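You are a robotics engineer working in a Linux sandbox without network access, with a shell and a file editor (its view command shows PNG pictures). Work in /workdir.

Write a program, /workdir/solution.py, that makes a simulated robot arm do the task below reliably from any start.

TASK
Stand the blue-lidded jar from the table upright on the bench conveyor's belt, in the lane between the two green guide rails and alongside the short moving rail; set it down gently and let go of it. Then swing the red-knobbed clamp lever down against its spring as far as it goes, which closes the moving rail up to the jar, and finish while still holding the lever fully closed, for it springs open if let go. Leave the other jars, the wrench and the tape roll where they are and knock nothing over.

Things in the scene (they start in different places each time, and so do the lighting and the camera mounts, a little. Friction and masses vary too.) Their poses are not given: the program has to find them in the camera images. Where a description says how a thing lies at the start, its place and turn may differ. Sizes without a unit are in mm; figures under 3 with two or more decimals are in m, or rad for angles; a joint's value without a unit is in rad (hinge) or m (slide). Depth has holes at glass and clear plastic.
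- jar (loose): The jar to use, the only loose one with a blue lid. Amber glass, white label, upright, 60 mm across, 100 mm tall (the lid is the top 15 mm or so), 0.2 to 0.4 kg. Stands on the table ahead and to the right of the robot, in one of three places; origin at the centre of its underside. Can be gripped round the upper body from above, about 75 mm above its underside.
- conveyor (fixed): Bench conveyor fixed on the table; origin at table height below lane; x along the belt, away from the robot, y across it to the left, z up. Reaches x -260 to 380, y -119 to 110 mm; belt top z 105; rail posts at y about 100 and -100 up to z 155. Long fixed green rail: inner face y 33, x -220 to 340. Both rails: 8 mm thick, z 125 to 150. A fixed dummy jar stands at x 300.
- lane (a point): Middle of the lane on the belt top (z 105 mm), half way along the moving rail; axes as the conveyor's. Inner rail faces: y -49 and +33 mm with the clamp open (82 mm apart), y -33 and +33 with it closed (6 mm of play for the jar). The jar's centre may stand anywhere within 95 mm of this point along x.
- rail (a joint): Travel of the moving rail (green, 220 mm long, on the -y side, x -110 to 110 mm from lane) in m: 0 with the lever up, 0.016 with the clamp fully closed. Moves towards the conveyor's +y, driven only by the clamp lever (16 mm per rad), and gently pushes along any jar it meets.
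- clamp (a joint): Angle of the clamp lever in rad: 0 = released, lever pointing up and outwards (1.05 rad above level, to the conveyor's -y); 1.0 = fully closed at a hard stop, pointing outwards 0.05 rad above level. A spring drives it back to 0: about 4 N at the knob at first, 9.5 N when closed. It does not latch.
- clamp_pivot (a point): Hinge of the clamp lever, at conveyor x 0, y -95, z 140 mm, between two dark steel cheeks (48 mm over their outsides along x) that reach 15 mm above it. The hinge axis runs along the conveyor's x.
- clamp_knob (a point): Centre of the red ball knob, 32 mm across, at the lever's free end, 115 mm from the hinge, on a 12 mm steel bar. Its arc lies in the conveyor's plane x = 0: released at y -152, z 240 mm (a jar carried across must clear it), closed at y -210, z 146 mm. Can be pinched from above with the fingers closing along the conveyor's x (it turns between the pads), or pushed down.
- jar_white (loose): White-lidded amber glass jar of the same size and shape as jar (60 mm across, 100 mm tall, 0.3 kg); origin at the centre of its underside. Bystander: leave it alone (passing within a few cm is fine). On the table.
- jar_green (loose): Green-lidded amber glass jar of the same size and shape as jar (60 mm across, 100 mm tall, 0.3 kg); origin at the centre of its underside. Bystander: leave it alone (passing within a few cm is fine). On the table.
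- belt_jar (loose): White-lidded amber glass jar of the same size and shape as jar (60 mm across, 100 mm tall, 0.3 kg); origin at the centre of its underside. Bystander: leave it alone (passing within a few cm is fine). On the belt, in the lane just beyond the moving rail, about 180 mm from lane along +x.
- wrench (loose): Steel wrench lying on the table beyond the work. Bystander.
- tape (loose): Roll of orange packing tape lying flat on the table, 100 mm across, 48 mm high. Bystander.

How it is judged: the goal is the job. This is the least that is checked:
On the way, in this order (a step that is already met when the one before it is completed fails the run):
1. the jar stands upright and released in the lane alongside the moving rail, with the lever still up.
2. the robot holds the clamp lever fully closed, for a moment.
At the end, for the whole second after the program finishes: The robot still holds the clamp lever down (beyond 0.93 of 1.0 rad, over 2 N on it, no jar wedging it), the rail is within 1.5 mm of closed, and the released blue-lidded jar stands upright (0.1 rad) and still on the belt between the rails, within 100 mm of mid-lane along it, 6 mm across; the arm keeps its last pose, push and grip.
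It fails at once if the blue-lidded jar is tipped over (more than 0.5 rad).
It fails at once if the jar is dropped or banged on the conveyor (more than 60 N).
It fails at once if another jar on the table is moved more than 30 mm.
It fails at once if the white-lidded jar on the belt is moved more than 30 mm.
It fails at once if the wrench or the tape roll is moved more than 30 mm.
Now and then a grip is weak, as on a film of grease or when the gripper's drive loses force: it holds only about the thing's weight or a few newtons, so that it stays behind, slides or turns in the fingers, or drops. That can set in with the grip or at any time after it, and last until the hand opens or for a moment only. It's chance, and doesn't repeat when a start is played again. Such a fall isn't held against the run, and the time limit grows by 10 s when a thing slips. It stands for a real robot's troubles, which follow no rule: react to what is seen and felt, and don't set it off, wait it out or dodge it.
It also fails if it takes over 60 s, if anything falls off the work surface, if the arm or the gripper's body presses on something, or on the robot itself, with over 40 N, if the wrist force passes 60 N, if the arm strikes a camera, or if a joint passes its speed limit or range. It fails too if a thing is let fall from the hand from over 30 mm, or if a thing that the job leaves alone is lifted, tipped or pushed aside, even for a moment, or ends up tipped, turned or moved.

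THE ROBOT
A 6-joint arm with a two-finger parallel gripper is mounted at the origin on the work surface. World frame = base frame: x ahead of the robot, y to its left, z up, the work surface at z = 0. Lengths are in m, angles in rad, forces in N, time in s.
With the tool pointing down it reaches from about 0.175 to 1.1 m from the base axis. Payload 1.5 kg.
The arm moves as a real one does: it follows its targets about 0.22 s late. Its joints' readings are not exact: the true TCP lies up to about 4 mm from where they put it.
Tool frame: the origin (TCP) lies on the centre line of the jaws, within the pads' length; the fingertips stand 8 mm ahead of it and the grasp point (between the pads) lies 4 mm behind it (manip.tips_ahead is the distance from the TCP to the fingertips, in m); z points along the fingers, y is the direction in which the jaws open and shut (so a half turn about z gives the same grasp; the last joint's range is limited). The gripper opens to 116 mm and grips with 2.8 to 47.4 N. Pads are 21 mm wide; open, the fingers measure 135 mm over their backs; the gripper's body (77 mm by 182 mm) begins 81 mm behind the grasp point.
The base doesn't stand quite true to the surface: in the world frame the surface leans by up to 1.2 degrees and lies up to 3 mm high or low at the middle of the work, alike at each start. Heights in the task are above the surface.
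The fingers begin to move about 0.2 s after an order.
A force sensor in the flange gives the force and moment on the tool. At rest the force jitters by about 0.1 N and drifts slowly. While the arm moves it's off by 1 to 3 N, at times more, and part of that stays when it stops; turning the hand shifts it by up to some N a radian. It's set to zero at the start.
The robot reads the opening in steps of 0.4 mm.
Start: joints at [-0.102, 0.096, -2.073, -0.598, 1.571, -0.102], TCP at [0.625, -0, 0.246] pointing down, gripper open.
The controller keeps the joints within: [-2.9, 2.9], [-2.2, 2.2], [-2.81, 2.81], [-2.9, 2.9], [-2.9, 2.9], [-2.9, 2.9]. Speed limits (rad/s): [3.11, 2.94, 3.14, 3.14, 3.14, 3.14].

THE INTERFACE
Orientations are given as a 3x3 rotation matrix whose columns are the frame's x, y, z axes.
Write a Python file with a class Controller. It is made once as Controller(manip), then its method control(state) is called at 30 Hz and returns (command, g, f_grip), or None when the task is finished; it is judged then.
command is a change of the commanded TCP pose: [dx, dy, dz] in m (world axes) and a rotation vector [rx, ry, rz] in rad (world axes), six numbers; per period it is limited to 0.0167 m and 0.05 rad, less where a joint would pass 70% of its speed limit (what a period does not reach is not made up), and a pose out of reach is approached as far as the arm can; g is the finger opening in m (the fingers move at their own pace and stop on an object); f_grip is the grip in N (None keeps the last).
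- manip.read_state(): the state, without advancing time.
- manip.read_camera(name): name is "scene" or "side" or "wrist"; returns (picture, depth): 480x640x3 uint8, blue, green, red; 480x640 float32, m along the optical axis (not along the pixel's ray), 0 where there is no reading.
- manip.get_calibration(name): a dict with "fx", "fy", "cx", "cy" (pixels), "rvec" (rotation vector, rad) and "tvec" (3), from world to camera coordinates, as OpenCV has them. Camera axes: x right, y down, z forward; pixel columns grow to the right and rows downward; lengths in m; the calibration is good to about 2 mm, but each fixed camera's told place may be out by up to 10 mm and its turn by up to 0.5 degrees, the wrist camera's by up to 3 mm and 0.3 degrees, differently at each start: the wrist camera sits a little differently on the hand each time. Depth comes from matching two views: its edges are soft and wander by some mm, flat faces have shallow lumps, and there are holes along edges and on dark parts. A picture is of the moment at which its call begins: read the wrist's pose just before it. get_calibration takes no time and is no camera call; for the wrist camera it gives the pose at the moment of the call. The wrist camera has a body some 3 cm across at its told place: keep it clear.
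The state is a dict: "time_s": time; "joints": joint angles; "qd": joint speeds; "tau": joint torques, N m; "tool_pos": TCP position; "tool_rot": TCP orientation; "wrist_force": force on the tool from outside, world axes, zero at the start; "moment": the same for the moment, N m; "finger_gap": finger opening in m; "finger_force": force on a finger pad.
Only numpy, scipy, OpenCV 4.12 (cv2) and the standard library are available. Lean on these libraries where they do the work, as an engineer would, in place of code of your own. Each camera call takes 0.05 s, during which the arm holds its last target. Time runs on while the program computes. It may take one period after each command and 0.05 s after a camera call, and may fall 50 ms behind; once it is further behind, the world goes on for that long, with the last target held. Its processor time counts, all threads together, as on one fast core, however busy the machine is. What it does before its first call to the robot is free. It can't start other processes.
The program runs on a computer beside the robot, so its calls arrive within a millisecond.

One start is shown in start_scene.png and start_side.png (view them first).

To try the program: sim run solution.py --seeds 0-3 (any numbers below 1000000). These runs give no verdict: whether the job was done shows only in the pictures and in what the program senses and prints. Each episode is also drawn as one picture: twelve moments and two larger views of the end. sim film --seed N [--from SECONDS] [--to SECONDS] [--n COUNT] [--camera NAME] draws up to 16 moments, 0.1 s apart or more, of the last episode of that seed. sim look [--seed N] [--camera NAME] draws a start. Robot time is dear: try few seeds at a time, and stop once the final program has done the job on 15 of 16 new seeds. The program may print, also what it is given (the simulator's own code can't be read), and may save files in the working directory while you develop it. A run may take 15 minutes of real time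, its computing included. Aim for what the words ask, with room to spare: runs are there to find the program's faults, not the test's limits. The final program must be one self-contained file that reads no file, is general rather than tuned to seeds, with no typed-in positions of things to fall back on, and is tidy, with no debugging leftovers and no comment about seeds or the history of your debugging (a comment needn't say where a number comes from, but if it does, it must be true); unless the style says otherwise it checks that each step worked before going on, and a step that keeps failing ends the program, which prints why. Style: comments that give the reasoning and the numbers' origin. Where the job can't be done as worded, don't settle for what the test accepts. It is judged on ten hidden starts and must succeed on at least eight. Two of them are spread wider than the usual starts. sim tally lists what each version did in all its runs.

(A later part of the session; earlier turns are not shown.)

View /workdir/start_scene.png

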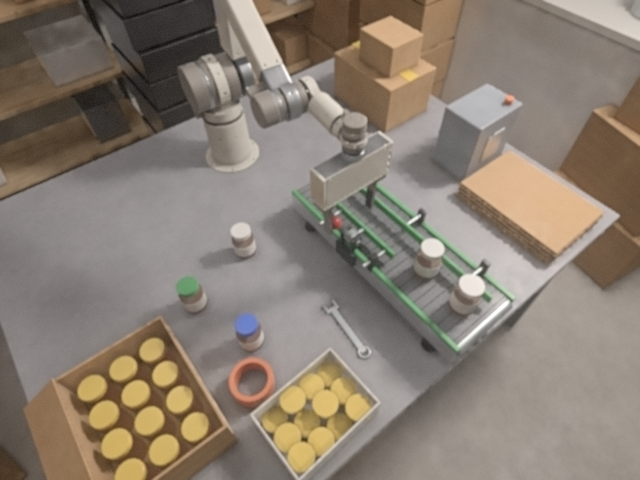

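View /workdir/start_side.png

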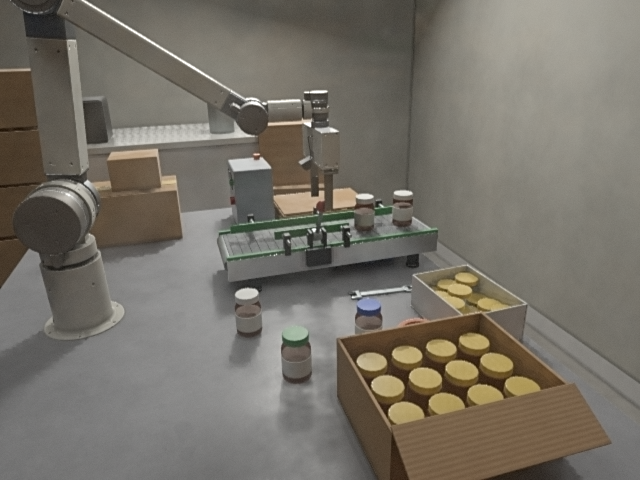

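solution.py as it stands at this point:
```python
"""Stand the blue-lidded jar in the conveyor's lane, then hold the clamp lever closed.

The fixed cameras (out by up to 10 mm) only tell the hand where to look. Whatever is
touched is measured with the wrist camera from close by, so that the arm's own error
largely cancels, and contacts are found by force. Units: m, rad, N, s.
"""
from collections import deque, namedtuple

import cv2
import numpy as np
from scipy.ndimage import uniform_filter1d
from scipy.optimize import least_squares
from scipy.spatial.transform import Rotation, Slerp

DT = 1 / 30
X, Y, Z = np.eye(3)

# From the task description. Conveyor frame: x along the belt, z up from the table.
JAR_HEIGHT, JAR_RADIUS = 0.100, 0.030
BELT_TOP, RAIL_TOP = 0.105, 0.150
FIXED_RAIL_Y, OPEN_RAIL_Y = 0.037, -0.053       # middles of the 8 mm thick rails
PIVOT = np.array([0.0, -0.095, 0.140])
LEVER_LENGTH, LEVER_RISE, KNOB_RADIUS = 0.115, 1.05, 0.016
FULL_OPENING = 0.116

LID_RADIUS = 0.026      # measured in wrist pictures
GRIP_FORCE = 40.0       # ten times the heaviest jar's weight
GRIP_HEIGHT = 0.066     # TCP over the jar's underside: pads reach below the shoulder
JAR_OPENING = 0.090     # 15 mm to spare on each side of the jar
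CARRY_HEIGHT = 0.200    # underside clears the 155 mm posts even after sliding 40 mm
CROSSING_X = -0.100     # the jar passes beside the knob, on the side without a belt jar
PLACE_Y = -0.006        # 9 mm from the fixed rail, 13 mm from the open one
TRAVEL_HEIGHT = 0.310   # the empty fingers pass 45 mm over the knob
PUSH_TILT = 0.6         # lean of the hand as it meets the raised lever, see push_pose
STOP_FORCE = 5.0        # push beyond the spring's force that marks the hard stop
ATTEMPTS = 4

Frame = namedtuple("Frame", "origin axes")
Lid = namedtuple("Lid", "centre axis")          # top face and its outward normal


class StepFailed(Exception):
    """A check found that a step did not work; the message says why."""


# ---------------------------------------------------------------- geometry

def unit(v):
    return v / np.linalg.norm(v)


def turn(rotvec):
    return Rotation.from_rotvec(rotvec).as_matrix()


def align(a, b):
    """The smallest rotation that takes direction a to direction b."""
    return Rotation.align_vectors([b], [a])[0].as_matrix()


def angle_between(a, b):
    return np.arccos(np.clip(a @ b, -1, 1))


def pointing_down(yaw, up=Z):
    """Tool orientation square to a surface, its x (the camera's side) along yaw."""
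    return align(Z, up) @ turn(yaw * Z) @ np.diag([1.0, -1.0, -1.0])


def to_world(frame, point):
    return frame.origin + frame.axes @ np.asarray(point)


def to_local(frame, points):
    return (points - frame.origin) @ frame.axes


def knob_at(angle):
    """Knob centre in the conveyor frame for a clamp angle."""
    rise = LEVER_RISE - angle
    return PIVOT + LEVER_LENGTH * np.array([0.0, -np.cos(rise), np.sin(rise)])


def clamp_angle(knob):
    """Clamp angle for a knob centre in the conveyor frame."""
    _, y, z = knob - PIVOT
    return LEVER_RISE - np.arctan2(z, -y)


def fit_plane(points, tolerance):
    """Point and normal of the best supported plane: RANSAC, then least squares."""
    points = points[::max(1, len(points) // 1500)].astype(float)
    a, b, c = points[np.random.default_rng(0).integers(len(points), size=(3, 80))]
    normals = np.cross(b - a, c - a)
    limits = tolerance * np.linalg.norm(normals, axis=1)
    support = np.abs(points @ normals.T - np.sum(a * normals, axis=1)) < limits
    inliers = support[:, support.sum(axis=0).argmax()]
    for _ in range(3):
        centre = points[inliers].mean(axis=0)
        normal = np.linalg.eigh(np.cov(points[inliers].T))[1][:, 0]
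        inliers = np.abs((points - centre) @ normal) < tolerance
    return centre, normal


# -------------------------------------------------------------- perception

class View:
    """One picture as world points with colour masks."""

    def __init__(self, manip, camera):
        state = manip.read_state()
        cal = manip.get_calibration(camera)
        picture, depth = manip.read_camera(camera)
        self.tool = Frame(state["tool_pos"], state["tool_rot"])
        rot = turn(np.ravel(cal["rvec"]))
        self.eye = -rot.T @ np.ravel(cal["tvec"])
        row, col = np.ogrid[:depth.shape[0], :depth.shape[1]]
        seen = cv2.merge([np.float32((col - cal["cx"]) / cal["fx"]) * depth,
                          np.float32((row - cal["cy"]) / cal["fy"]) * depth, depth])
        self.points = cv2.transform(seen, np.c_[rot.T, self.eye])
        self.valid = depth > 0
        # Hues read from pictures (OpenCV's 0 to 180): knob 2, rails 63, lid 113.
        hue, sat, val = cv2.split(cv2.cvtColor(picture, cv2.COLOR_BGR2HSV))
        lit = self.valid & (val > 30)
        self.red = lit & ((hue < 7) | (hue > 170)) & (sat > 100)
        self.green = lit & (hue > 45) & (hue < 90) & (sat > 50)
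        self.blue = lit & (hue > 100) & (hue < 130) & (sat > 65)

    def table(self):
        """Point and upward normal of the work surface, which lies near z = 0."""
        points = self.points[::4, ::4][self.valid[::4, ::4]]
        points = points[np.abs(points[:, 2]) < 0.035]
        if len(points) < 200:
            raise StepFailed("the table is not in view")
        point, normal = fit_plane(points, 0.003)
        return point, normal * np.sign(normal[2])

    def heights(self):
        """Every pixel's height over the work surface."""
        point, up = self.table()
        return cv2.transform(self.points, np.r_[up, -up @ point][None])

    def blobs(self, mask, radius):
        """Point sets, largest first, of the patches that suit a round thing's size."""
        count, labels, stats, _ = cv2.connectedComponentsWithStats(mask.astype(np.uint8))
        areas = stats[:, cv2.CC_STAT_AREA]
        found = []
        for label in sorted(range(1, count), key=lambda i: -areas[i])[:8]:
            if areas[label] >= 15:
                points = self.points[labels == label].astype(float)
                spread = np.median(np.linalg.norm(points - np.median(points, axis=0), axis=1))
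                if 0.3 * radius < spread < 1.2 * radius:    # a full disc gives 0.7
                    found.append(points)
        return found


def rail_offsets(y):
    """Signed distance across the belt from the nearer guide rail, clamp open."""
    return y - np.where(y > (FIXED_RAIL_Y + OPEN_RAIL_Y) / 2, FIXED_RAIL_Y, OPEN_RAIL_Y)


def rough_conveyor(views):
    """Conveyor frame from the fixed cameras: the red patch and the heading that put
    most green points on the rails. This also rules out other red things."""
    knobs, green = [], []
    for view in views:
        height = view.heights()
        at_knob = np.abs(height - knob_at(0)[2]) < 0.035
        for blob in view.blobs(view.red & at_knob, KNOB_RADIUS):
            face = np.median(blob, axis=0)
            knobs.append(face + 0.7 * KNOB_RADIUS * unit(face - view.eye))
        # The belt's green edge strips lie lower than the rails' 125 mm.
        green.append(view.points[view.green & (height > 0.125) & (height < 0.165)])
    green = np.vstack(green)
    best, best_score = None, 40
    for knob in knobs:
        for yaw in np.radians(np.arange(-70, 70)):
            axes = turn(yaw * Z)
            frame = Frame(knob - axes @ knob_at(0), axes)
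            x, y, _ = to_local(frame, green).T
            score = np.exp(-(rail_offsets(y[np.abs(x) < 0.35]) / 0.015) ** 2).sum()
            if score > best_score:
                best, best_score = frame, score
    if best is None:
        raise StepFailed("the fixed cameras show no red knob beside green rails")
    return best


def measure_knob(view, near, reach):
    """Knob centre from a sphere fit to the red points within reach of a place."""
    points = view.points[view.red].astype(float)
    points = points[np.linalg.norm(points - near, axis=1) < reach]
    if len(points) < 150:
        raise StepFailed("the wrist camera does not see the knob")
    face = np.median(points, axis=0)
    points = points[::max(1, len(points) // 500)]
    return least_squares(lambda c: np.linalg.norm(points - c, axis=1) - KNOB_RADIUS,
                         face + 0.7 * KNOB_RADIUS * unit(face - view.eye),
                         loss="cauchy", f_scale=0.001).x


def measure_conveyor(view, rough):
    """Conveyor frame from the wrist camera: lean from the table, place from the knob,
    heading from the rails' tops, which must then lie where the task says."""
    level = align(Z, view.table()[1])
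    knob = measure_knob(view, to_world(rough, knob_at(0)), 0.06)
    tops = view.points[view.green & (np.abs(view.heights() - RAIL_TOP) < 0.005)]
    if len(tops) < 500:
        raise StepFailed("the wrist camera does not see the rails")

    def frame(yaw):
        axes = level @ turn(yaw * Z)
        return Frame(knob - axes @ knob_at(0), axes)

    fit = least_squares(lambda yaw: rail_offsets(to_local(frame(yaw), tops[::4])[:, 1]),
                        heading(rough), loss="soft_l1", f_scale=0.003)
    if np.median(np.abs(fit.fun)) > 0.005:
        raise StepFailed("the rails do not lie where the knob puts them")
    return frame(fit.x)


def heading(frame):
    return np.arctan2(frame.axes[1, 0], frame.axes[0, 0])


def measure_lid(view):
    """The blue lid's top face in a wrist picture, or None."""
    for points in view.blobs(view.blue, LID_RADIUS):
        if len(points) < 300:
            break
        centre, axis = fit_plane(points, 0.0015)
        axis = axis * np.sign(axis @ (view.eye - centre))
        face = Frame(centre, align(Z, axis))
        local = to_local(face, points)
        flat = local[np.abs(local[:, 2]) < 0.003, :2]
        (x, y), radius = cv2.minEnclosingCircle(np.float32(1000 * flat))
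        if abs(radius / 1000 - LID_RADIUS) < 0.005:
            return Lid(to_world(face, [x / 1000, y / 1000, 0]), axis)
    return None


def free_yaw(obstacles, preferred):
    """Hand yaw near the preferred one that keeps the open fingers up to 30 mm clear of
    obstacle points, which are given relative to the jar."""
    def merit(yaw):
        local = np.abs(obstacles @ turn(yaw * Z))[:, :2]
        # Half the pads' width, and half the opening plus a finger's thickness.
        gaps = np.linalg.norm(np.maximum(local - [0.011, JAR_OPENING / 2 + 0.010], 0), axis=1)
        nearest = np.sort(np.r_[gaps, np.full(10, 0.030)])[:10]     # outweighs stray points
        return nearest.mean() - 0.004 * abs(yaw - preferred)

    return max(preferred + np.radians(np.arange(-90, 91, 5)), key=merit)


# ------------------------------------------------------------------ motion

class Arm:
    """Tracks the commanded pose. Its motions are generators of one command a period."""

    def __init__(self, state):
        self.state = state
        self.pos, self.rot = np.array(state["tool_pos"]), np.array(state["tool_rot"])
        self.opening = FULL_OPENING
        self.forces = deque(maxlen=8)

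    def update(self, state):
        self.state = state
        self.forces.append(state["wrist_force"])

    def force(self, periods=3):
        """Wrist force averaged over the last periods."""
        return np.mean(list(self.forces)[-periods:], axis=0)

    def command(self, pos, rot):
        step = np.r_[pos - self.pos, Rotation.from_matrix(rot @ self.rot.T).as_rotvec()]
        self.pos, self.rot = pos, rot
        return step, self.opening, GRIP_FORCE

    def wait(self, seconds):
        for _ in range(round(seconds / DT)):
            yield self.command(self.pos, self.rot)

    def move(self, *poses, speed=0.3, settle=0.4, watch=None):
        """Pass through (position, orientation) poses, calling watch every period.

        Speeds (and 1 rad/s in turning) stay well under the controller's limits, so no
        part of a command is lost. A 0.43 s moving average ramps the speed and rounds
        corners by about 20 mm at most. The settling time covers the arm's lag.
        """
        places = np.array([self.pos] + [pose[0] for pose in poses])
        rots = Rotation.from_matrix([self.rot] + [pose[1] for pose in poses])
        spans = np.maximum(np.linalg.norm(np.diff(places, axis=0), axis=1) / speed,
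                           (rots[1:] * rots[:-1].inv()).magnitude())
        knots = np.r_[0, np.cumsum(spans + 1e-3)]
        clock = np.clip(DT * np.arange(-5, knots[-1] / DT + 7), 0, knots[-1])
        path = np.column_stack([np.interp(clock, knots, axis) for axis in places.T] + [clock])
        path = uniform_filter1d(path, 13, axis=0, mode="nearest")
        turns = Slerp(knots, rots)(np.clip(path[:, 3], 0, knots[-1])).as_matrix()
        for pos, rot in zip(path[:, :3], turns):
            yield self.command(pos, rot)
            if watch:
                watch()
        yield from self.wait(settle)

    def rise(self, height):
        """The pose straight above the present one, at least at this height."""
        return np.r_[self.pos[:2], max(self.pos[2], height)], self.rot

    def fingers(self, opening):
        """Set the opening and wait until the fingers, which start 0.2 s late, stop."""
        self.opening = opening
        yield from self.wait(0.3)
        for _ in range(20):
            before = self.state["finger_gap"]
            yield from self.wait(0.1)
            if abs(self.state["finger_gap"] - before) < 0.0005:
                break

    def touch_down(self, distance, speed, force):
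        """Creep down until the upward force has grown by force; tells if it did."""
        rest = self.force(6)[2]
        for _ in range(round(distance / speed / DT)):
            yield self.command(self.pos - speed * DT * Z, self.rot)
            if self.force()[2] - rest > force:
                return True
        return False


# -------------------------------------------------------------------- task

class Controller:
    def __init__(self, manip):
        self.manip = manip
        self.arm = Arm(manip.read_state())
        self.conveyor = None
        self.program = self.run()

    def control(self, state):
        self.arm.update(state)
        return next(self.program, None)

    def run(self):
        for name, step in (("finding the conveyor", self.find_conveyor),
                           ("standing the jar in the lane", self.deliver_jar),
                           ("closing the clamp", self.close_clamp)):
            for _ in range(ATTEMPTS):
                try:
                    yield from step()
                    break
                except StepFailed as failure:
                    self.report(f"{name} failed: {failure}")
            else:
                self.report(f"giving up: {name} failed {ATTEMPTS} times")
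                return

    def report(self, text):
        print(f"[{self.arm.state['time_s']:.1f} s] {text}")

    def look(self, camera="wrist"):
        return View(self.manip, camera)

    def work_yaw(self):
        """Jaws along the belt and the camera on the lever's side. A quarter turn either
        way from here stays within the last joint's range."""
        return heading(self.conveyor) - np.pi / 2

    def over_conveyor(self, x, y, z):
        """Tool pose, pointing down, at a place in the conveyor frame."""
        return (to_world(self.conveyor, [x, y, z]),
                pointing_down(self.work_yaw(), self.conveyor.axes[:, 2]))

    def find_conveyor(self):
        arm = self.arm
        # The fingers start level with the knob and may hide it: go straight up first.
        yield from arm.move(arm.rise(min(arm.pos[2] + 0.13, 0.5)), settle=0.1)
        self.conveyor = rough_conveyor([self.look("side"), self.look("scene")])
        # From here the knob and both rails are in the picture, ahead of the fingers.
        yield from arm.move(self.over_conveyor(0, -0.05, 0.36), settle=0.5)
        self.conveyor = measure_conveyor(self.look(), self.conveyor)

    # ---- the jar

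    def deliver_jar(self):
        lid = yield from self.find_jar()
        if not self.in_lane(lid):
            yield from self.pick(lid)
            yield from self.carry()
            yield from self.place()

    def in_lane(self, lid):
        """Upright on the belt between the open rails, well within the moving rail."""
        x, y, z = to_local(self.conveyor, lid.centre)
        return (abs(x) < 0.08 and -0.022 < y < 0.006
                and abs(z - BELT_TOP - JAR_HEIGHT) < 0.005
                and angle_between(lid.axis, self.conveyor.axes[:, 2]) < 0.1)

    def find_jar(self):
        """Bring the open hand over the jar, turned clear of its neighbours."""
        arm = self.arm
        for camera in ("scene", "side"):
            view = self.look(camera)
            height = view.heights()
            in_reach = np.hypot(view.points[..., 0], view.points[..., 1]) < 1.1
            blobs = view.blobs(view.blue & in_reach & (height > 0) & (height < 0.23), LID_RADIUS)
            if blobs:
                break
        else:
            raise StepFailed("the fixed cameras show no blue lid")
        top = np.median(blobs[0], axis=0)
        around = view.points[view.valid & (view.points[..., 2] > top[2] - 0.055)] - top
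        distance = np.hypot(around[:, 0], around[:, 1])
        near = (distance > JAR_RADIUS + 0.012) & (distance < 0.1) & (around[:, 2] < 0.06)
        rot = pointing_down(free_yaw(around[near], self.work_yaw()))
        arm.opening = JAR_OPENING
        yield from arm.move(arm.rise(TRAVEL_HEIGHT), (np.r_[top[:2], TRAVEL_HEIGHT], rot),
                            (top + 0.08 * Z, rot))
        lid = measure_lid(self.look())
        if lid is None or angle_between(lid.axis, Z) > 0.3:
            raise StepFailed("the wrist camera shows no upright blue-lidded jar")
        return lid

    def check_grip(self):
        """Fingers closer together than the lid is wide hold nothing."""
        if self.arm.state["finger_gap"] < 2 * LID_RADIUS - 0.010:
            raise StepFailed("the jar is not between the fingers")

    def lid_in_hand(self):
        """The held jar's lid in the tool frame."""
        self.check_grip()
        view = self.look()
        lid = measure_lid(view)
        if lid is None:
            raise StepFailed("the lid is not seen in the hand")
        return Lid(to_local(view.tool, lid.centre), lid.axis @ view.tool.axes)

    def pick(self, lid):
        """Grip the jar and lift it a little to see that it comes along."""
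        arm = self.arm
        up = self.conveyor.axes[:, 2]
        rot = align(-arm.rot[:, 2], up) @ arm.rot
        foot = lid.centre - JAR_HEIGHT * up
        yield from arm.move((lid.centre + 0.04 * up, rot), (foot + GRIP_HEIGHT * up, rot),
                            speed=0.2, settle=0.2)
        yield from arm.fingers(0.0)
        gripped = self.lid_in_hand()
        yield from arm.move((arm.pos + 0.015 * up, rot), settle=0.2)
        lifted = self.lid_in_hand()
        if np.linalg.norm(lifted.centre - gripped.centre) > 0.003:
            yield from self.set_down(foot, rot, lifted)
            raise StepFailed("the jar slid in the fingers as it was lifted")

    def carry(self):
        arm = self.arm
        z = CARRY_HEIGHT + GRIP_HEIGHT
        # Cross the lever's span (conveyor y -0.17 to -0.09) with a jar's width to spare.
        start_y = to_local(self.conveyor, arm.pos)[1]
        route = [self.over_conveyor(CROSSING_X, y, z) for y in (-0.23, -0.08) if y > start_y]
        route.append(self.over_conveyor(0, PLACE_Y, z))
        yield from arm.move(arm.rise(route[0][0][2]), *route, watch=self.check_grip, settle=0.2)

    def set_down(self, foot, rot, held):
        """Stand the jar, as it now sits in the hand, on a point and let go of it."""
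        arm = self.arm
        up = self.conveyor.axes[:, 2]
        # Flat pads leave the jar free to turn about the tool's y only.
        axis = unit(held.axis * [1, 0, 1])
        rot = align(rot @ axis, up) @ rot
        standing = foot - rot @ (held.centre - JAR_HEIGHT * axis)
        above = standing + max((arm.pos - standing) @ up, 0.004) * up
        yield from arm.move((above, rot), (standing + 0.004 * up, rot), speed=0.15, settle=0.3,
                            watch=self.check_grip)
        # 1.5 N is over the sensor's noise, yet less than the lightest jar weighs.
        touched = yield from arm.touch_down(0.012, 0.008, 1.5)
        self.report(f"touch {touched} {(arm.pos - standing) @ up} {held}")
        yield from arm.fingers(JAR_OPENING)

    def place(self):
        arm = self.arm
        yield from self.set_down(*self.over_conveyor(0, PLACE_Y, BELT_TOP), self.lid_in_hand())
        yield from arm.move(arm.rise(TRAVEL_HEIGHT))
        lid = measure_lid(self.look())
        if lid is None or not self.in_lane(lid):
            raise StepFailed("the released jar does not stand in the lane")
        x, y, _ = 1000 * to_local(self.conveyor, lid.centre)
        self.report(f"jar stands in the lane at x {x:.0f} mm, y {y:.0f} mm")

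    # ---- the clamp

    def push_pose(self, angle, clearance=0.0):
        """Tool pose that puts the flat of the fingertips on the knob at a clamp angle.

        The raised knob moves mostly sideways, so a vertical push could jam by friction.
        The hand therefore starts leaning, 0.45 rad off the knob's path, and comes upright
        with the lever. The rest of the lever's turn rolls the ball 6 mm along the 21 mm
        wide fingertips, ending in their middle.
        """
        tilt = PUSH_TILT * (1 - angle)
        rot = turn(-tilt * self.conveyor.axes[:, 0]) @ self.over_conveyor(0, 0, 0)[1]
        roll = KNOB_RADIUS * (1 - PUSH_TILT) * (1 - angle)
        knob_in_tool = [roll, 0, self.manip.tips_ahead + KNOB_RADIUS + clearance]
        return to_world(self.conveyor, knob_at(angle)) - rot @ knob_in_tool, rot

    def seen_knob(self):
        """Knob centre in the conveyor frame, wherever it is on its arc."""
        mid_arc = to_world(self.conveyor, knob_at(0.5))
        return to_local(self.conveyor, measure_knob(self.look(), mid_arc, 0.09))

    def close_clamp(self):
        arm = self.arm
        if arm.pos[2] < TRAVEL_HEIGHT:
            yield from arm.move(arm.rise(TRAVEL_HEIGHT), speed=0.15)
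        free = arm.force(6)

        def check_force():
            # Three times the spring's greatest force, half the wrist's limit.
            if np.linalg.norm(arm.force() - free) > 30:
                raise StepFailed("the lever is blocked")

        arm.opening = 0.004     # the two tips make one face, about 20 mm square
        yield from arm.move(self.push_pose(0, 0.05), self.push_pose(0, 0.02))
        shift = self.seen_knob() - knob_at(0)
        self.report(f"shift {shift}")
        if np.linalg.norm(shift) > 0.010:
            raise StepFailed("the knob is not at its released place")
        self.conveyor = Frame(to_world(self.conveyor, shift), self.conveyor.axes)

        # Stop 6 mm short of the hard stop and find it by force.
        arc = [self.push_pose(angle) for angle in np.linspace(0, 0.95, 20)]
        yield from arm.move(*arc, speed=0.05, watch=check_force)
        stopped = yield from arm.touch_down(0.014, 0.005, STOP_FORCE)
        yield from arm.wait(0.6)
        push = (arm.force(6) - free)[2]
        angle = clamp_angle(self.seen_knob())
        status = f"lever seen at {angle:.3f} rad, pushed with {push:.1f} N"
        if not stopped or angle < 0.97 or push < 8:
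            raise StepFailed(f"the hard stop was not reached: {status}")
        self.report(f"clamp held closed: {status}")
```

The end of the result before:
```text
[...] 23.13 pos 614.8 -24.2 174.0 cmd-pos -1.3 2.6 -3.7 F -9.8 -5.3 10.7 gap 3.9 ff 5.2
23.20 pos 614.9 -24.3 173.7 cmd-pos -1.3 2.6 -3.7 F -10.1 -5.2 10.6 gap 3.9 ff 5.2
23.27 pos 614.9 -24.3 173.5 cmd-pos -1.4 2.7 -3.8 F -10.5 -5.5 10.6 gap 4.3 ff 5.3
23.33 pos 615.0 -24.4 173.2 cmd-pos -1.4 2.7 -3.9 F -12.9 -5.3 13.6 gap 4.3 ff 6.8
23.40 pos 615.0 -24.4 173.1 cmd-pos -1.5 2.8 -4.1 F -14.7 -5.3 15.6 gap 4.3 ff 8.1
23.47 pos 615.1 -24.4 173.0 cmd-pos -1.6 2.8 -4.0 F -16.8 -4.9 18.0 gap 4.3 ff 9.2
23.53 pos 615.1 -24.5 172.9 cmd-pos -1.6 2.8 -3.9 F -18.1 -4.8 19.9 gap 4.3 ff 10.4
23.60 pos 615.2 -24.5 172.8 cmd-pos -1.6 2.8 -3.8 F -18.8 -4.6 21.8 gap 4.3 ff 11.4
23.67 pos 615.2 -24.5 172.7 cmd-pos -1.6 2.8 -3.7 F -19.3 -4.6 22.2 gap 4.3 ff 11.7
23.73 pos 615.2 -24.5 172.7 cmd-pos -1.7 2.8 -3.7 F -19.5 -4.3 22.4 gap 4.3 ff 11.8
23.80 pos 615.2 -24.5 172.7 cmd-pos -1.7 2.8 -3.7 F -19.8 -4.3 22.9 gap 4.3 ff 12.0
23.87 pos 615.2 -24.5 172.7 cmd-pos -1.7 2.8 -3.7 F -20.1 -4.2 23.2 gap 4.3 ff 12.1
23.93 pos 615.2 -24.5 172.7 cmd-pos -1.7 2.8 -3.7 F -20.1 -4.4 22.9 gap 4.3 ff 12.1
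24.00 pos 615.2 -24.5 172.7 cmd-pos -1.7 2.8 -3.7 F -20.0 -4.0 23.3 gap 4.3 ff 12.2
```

```bash
cd /workdir; python3 - <<'E'
s=open('solution.py').read()
s=s.replace("GRIP_HEIGHT = 0.066","GRIP_HEIGHT = 0.054").replace("CARRY_HEIGHT = 0.200","CARRY_HEIGHT = 0.210").replace("sliding 40 mm","sliding 50 mm")
s=s.replace("top[2] - 0.055","top[2] - 0.065")
s=s.replace("DT = 1 / 30\n","DT = 1 / 30\nLAG = 0.22              # the arm follows its targets this late\n")
s=s.replace("""> force:
                return True""","""> force:
                # Take back the travel that was ordered but has not happened yet.
                yield self.command(self.pos + speed * LAG * Z, self.rot)
                return True""")
open('solution.py','w').write(s)
E
cat solution.py devtail.py > dev.py; sim run dev.py --seeds 2-8
```

```text
seed 2: ran (25.95 s)
  peaks (forces smoothed over 0.04 s; joint_speed as a share of its limit): {'wrist_N': 17.61, 'joint_speed': 0.37}
  printed:
    id 70975
    [15.0 s] touch True -0.0009061331882896606 Lid(centre=array([ 0.0005,  0.0003, -0.0448]), axis=array([ 0.0069,  0.0034, -1.    ]))
    [17.1 s] jar stands in the lane at x 1 mm, y -5 mm
    [18.6 s] shift [ 0.0005 -0.0012 -0.0006]
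    [24.6 s] clamp held closed: lever seen at 0.987 rad, pushed with 16.9 N
seed 3: ran (26.68 s)
  peaks (forces smoothed over 0.04 s; joint_speed as a share of its limit): {'wrist_N': 21.45, 'joint_speed': 0.45}
  printed:
    id 16915
    [14.6 s] touch True -0.000639601279241531 Lid(centre=array([-0.0012, -0.0006, -0.0453]), axis=array([ 0.0061, -0.0034, -1.    ]))
    [16.6 s] jar stands in the lane at x 1 mm, y -6 mm
    [19.0 s] shift [-0.0002 -0.0002  0.0007]
    [25.3 s] clamp held closed: lever seen at 0.990 rad, pushed with 17.6 N
seed 4: ran (26.05 s)
  peaks (forces smoothed over 0.04 s; joint_speed as a share of its limit): {'wrist_N': 18.14, 'joint_speed': 0.34}
  printed:
    id 58129
    [14.5 s] touch True -0.000639531800568672 Lid(centre=array([ 0.0007,  0.0003, -0.0451]), axis=array([ 0.0003,  0.0056, -1.    ]))
    [16.5 s] jar stands in the lane at x 2 mm, y -6 mm
    [18.9 s] shift [-0.0003 -0.0022  0.0014]
    [24.7 s] clamp held closed: lever seen at 1.003 rad, pushed with 16.6 N
seed 5: ran (27.08 s)
  peaks (forces smoothed over 0.04 s; joint_speed as a share of its limit): {'wrist_N': 17.3, 'joint_speed': 0.49}
  printed:
    id 33666
    [15.0 s] touch True -0.0009060709819187344 Lid(centre=array([-0.0016,  0.0004, -0.0451]), axis=array([ 0.0002, -0.0047, -1.    ]))
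    [17.0 s] jar stands in the lane at x 1 mm, y -6 mm
    [19.4 s] shift [ 0.0003 -0.0008  0.002 ]
    [25.7 s] clamp held closed: lever seen at 1.006 rad, pushed with 16.2 N
seed 6: ran (43.05 s)
  peaks (forces smoothed over 0.04 s; joint_speed as a share of its limit): {'wrist_N': 24.05, 'joint_speed': 0.41}
  printed:
    id 42858
    [10.7 s] touch True 0.001760169552877885 Lid(centre=array([-0.0003,  0.0006, -0.0325]), axis=array([-0.0066,  0.0015, -1.    ]))
    [11.4 s] standing the jar in the lane failed: the jar slid in the fingers as it was lifted
    [18.5 s] touch True 0.0017601695528778308 Lid(centre=array([ 0.0007,  0.0012, -0.0326]), axis=array([-0.002 ,  0.0104, -0.9999]))
    [19.2 s] standing the jar in the lane failed: the jar slid in the fingers as it was lifted
    [30.9 s] touch True -0.00037300230152421585 Lid(centre=array([-0.0011,  0.0013, -0.0454]), axis=array([-0.0033,  0.0028, -1.    ]))
    [32.9 s] jar stands in the lane at x 2 mm, y -6 mm
    [35.3 s] shift [-0.0002  0.0002  0.0004]
    [41.7 s] clamp held closed: lever seen at 0.990 rad, pushed with 19.2 N
seed 7: ran (26.38 s)
  peaks (forces smoothed over 0.04 s; joint_speed as a share of its limit): {'wrist_N': 25.12, 'joint_speed': 0.55}
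  printed:
    id 69837
    [15.3 s] touch True -0.0009063962651088544 Lid(centre=array([-0.0008, -0.0036, -0.0448]), axis=array([ 0.0011, -0.0051, -1.    ]))
    [17.3 s] jar stands in the lane at x -2 mm, y -5 mm
    [18.9 s] shift [-0.0001 -0.0001  0.0004]
    [25.0 s] clamp held closed: lever seen at 0.994 rad, pushed with 19.7 N
seed 8: ran (25.72 s)
  peaks (forces smoothed over 0.04 s; joint_speed as a share of its limit): {'wrist_N': 21.51, 'joint_speed': 0.49}
  printed:
    id 66424
    [14.5 s] touch True -0.0009061105157821972 Lid(centre=array([-0.0009, -0.0012, -0.045 ]), axis=array([-0.0007, -0.0049, -1.    ]))
    [16.5 s] jar stands in the lane at x 1 mm, y -7 mm
    [18.1 s] shift [ 0.0007 -0.0006  0.0002]
    [24.4 s] clamp held closed: lever seen at 0.993 rad, pushed with 18.3 N
seed 2 drawn, picture: /workdir/pics/film_13_2.png
seed 3 drawn, picture: /workdir/pics/film_13_3.png
seed 4 drawn, picture: /workdir/pics/film_13_4.png
seed 5 drawn, picture: /workdir/pics/film_13_5.png
seed 6 drawn, picture: /workdir/pics/film_13_6.png
seed 7 drawn, picture: /workdir/pics/film_13_7.png
seed 8 drawn, picture: /workdir/pics/film_13_8.png
7 run
```

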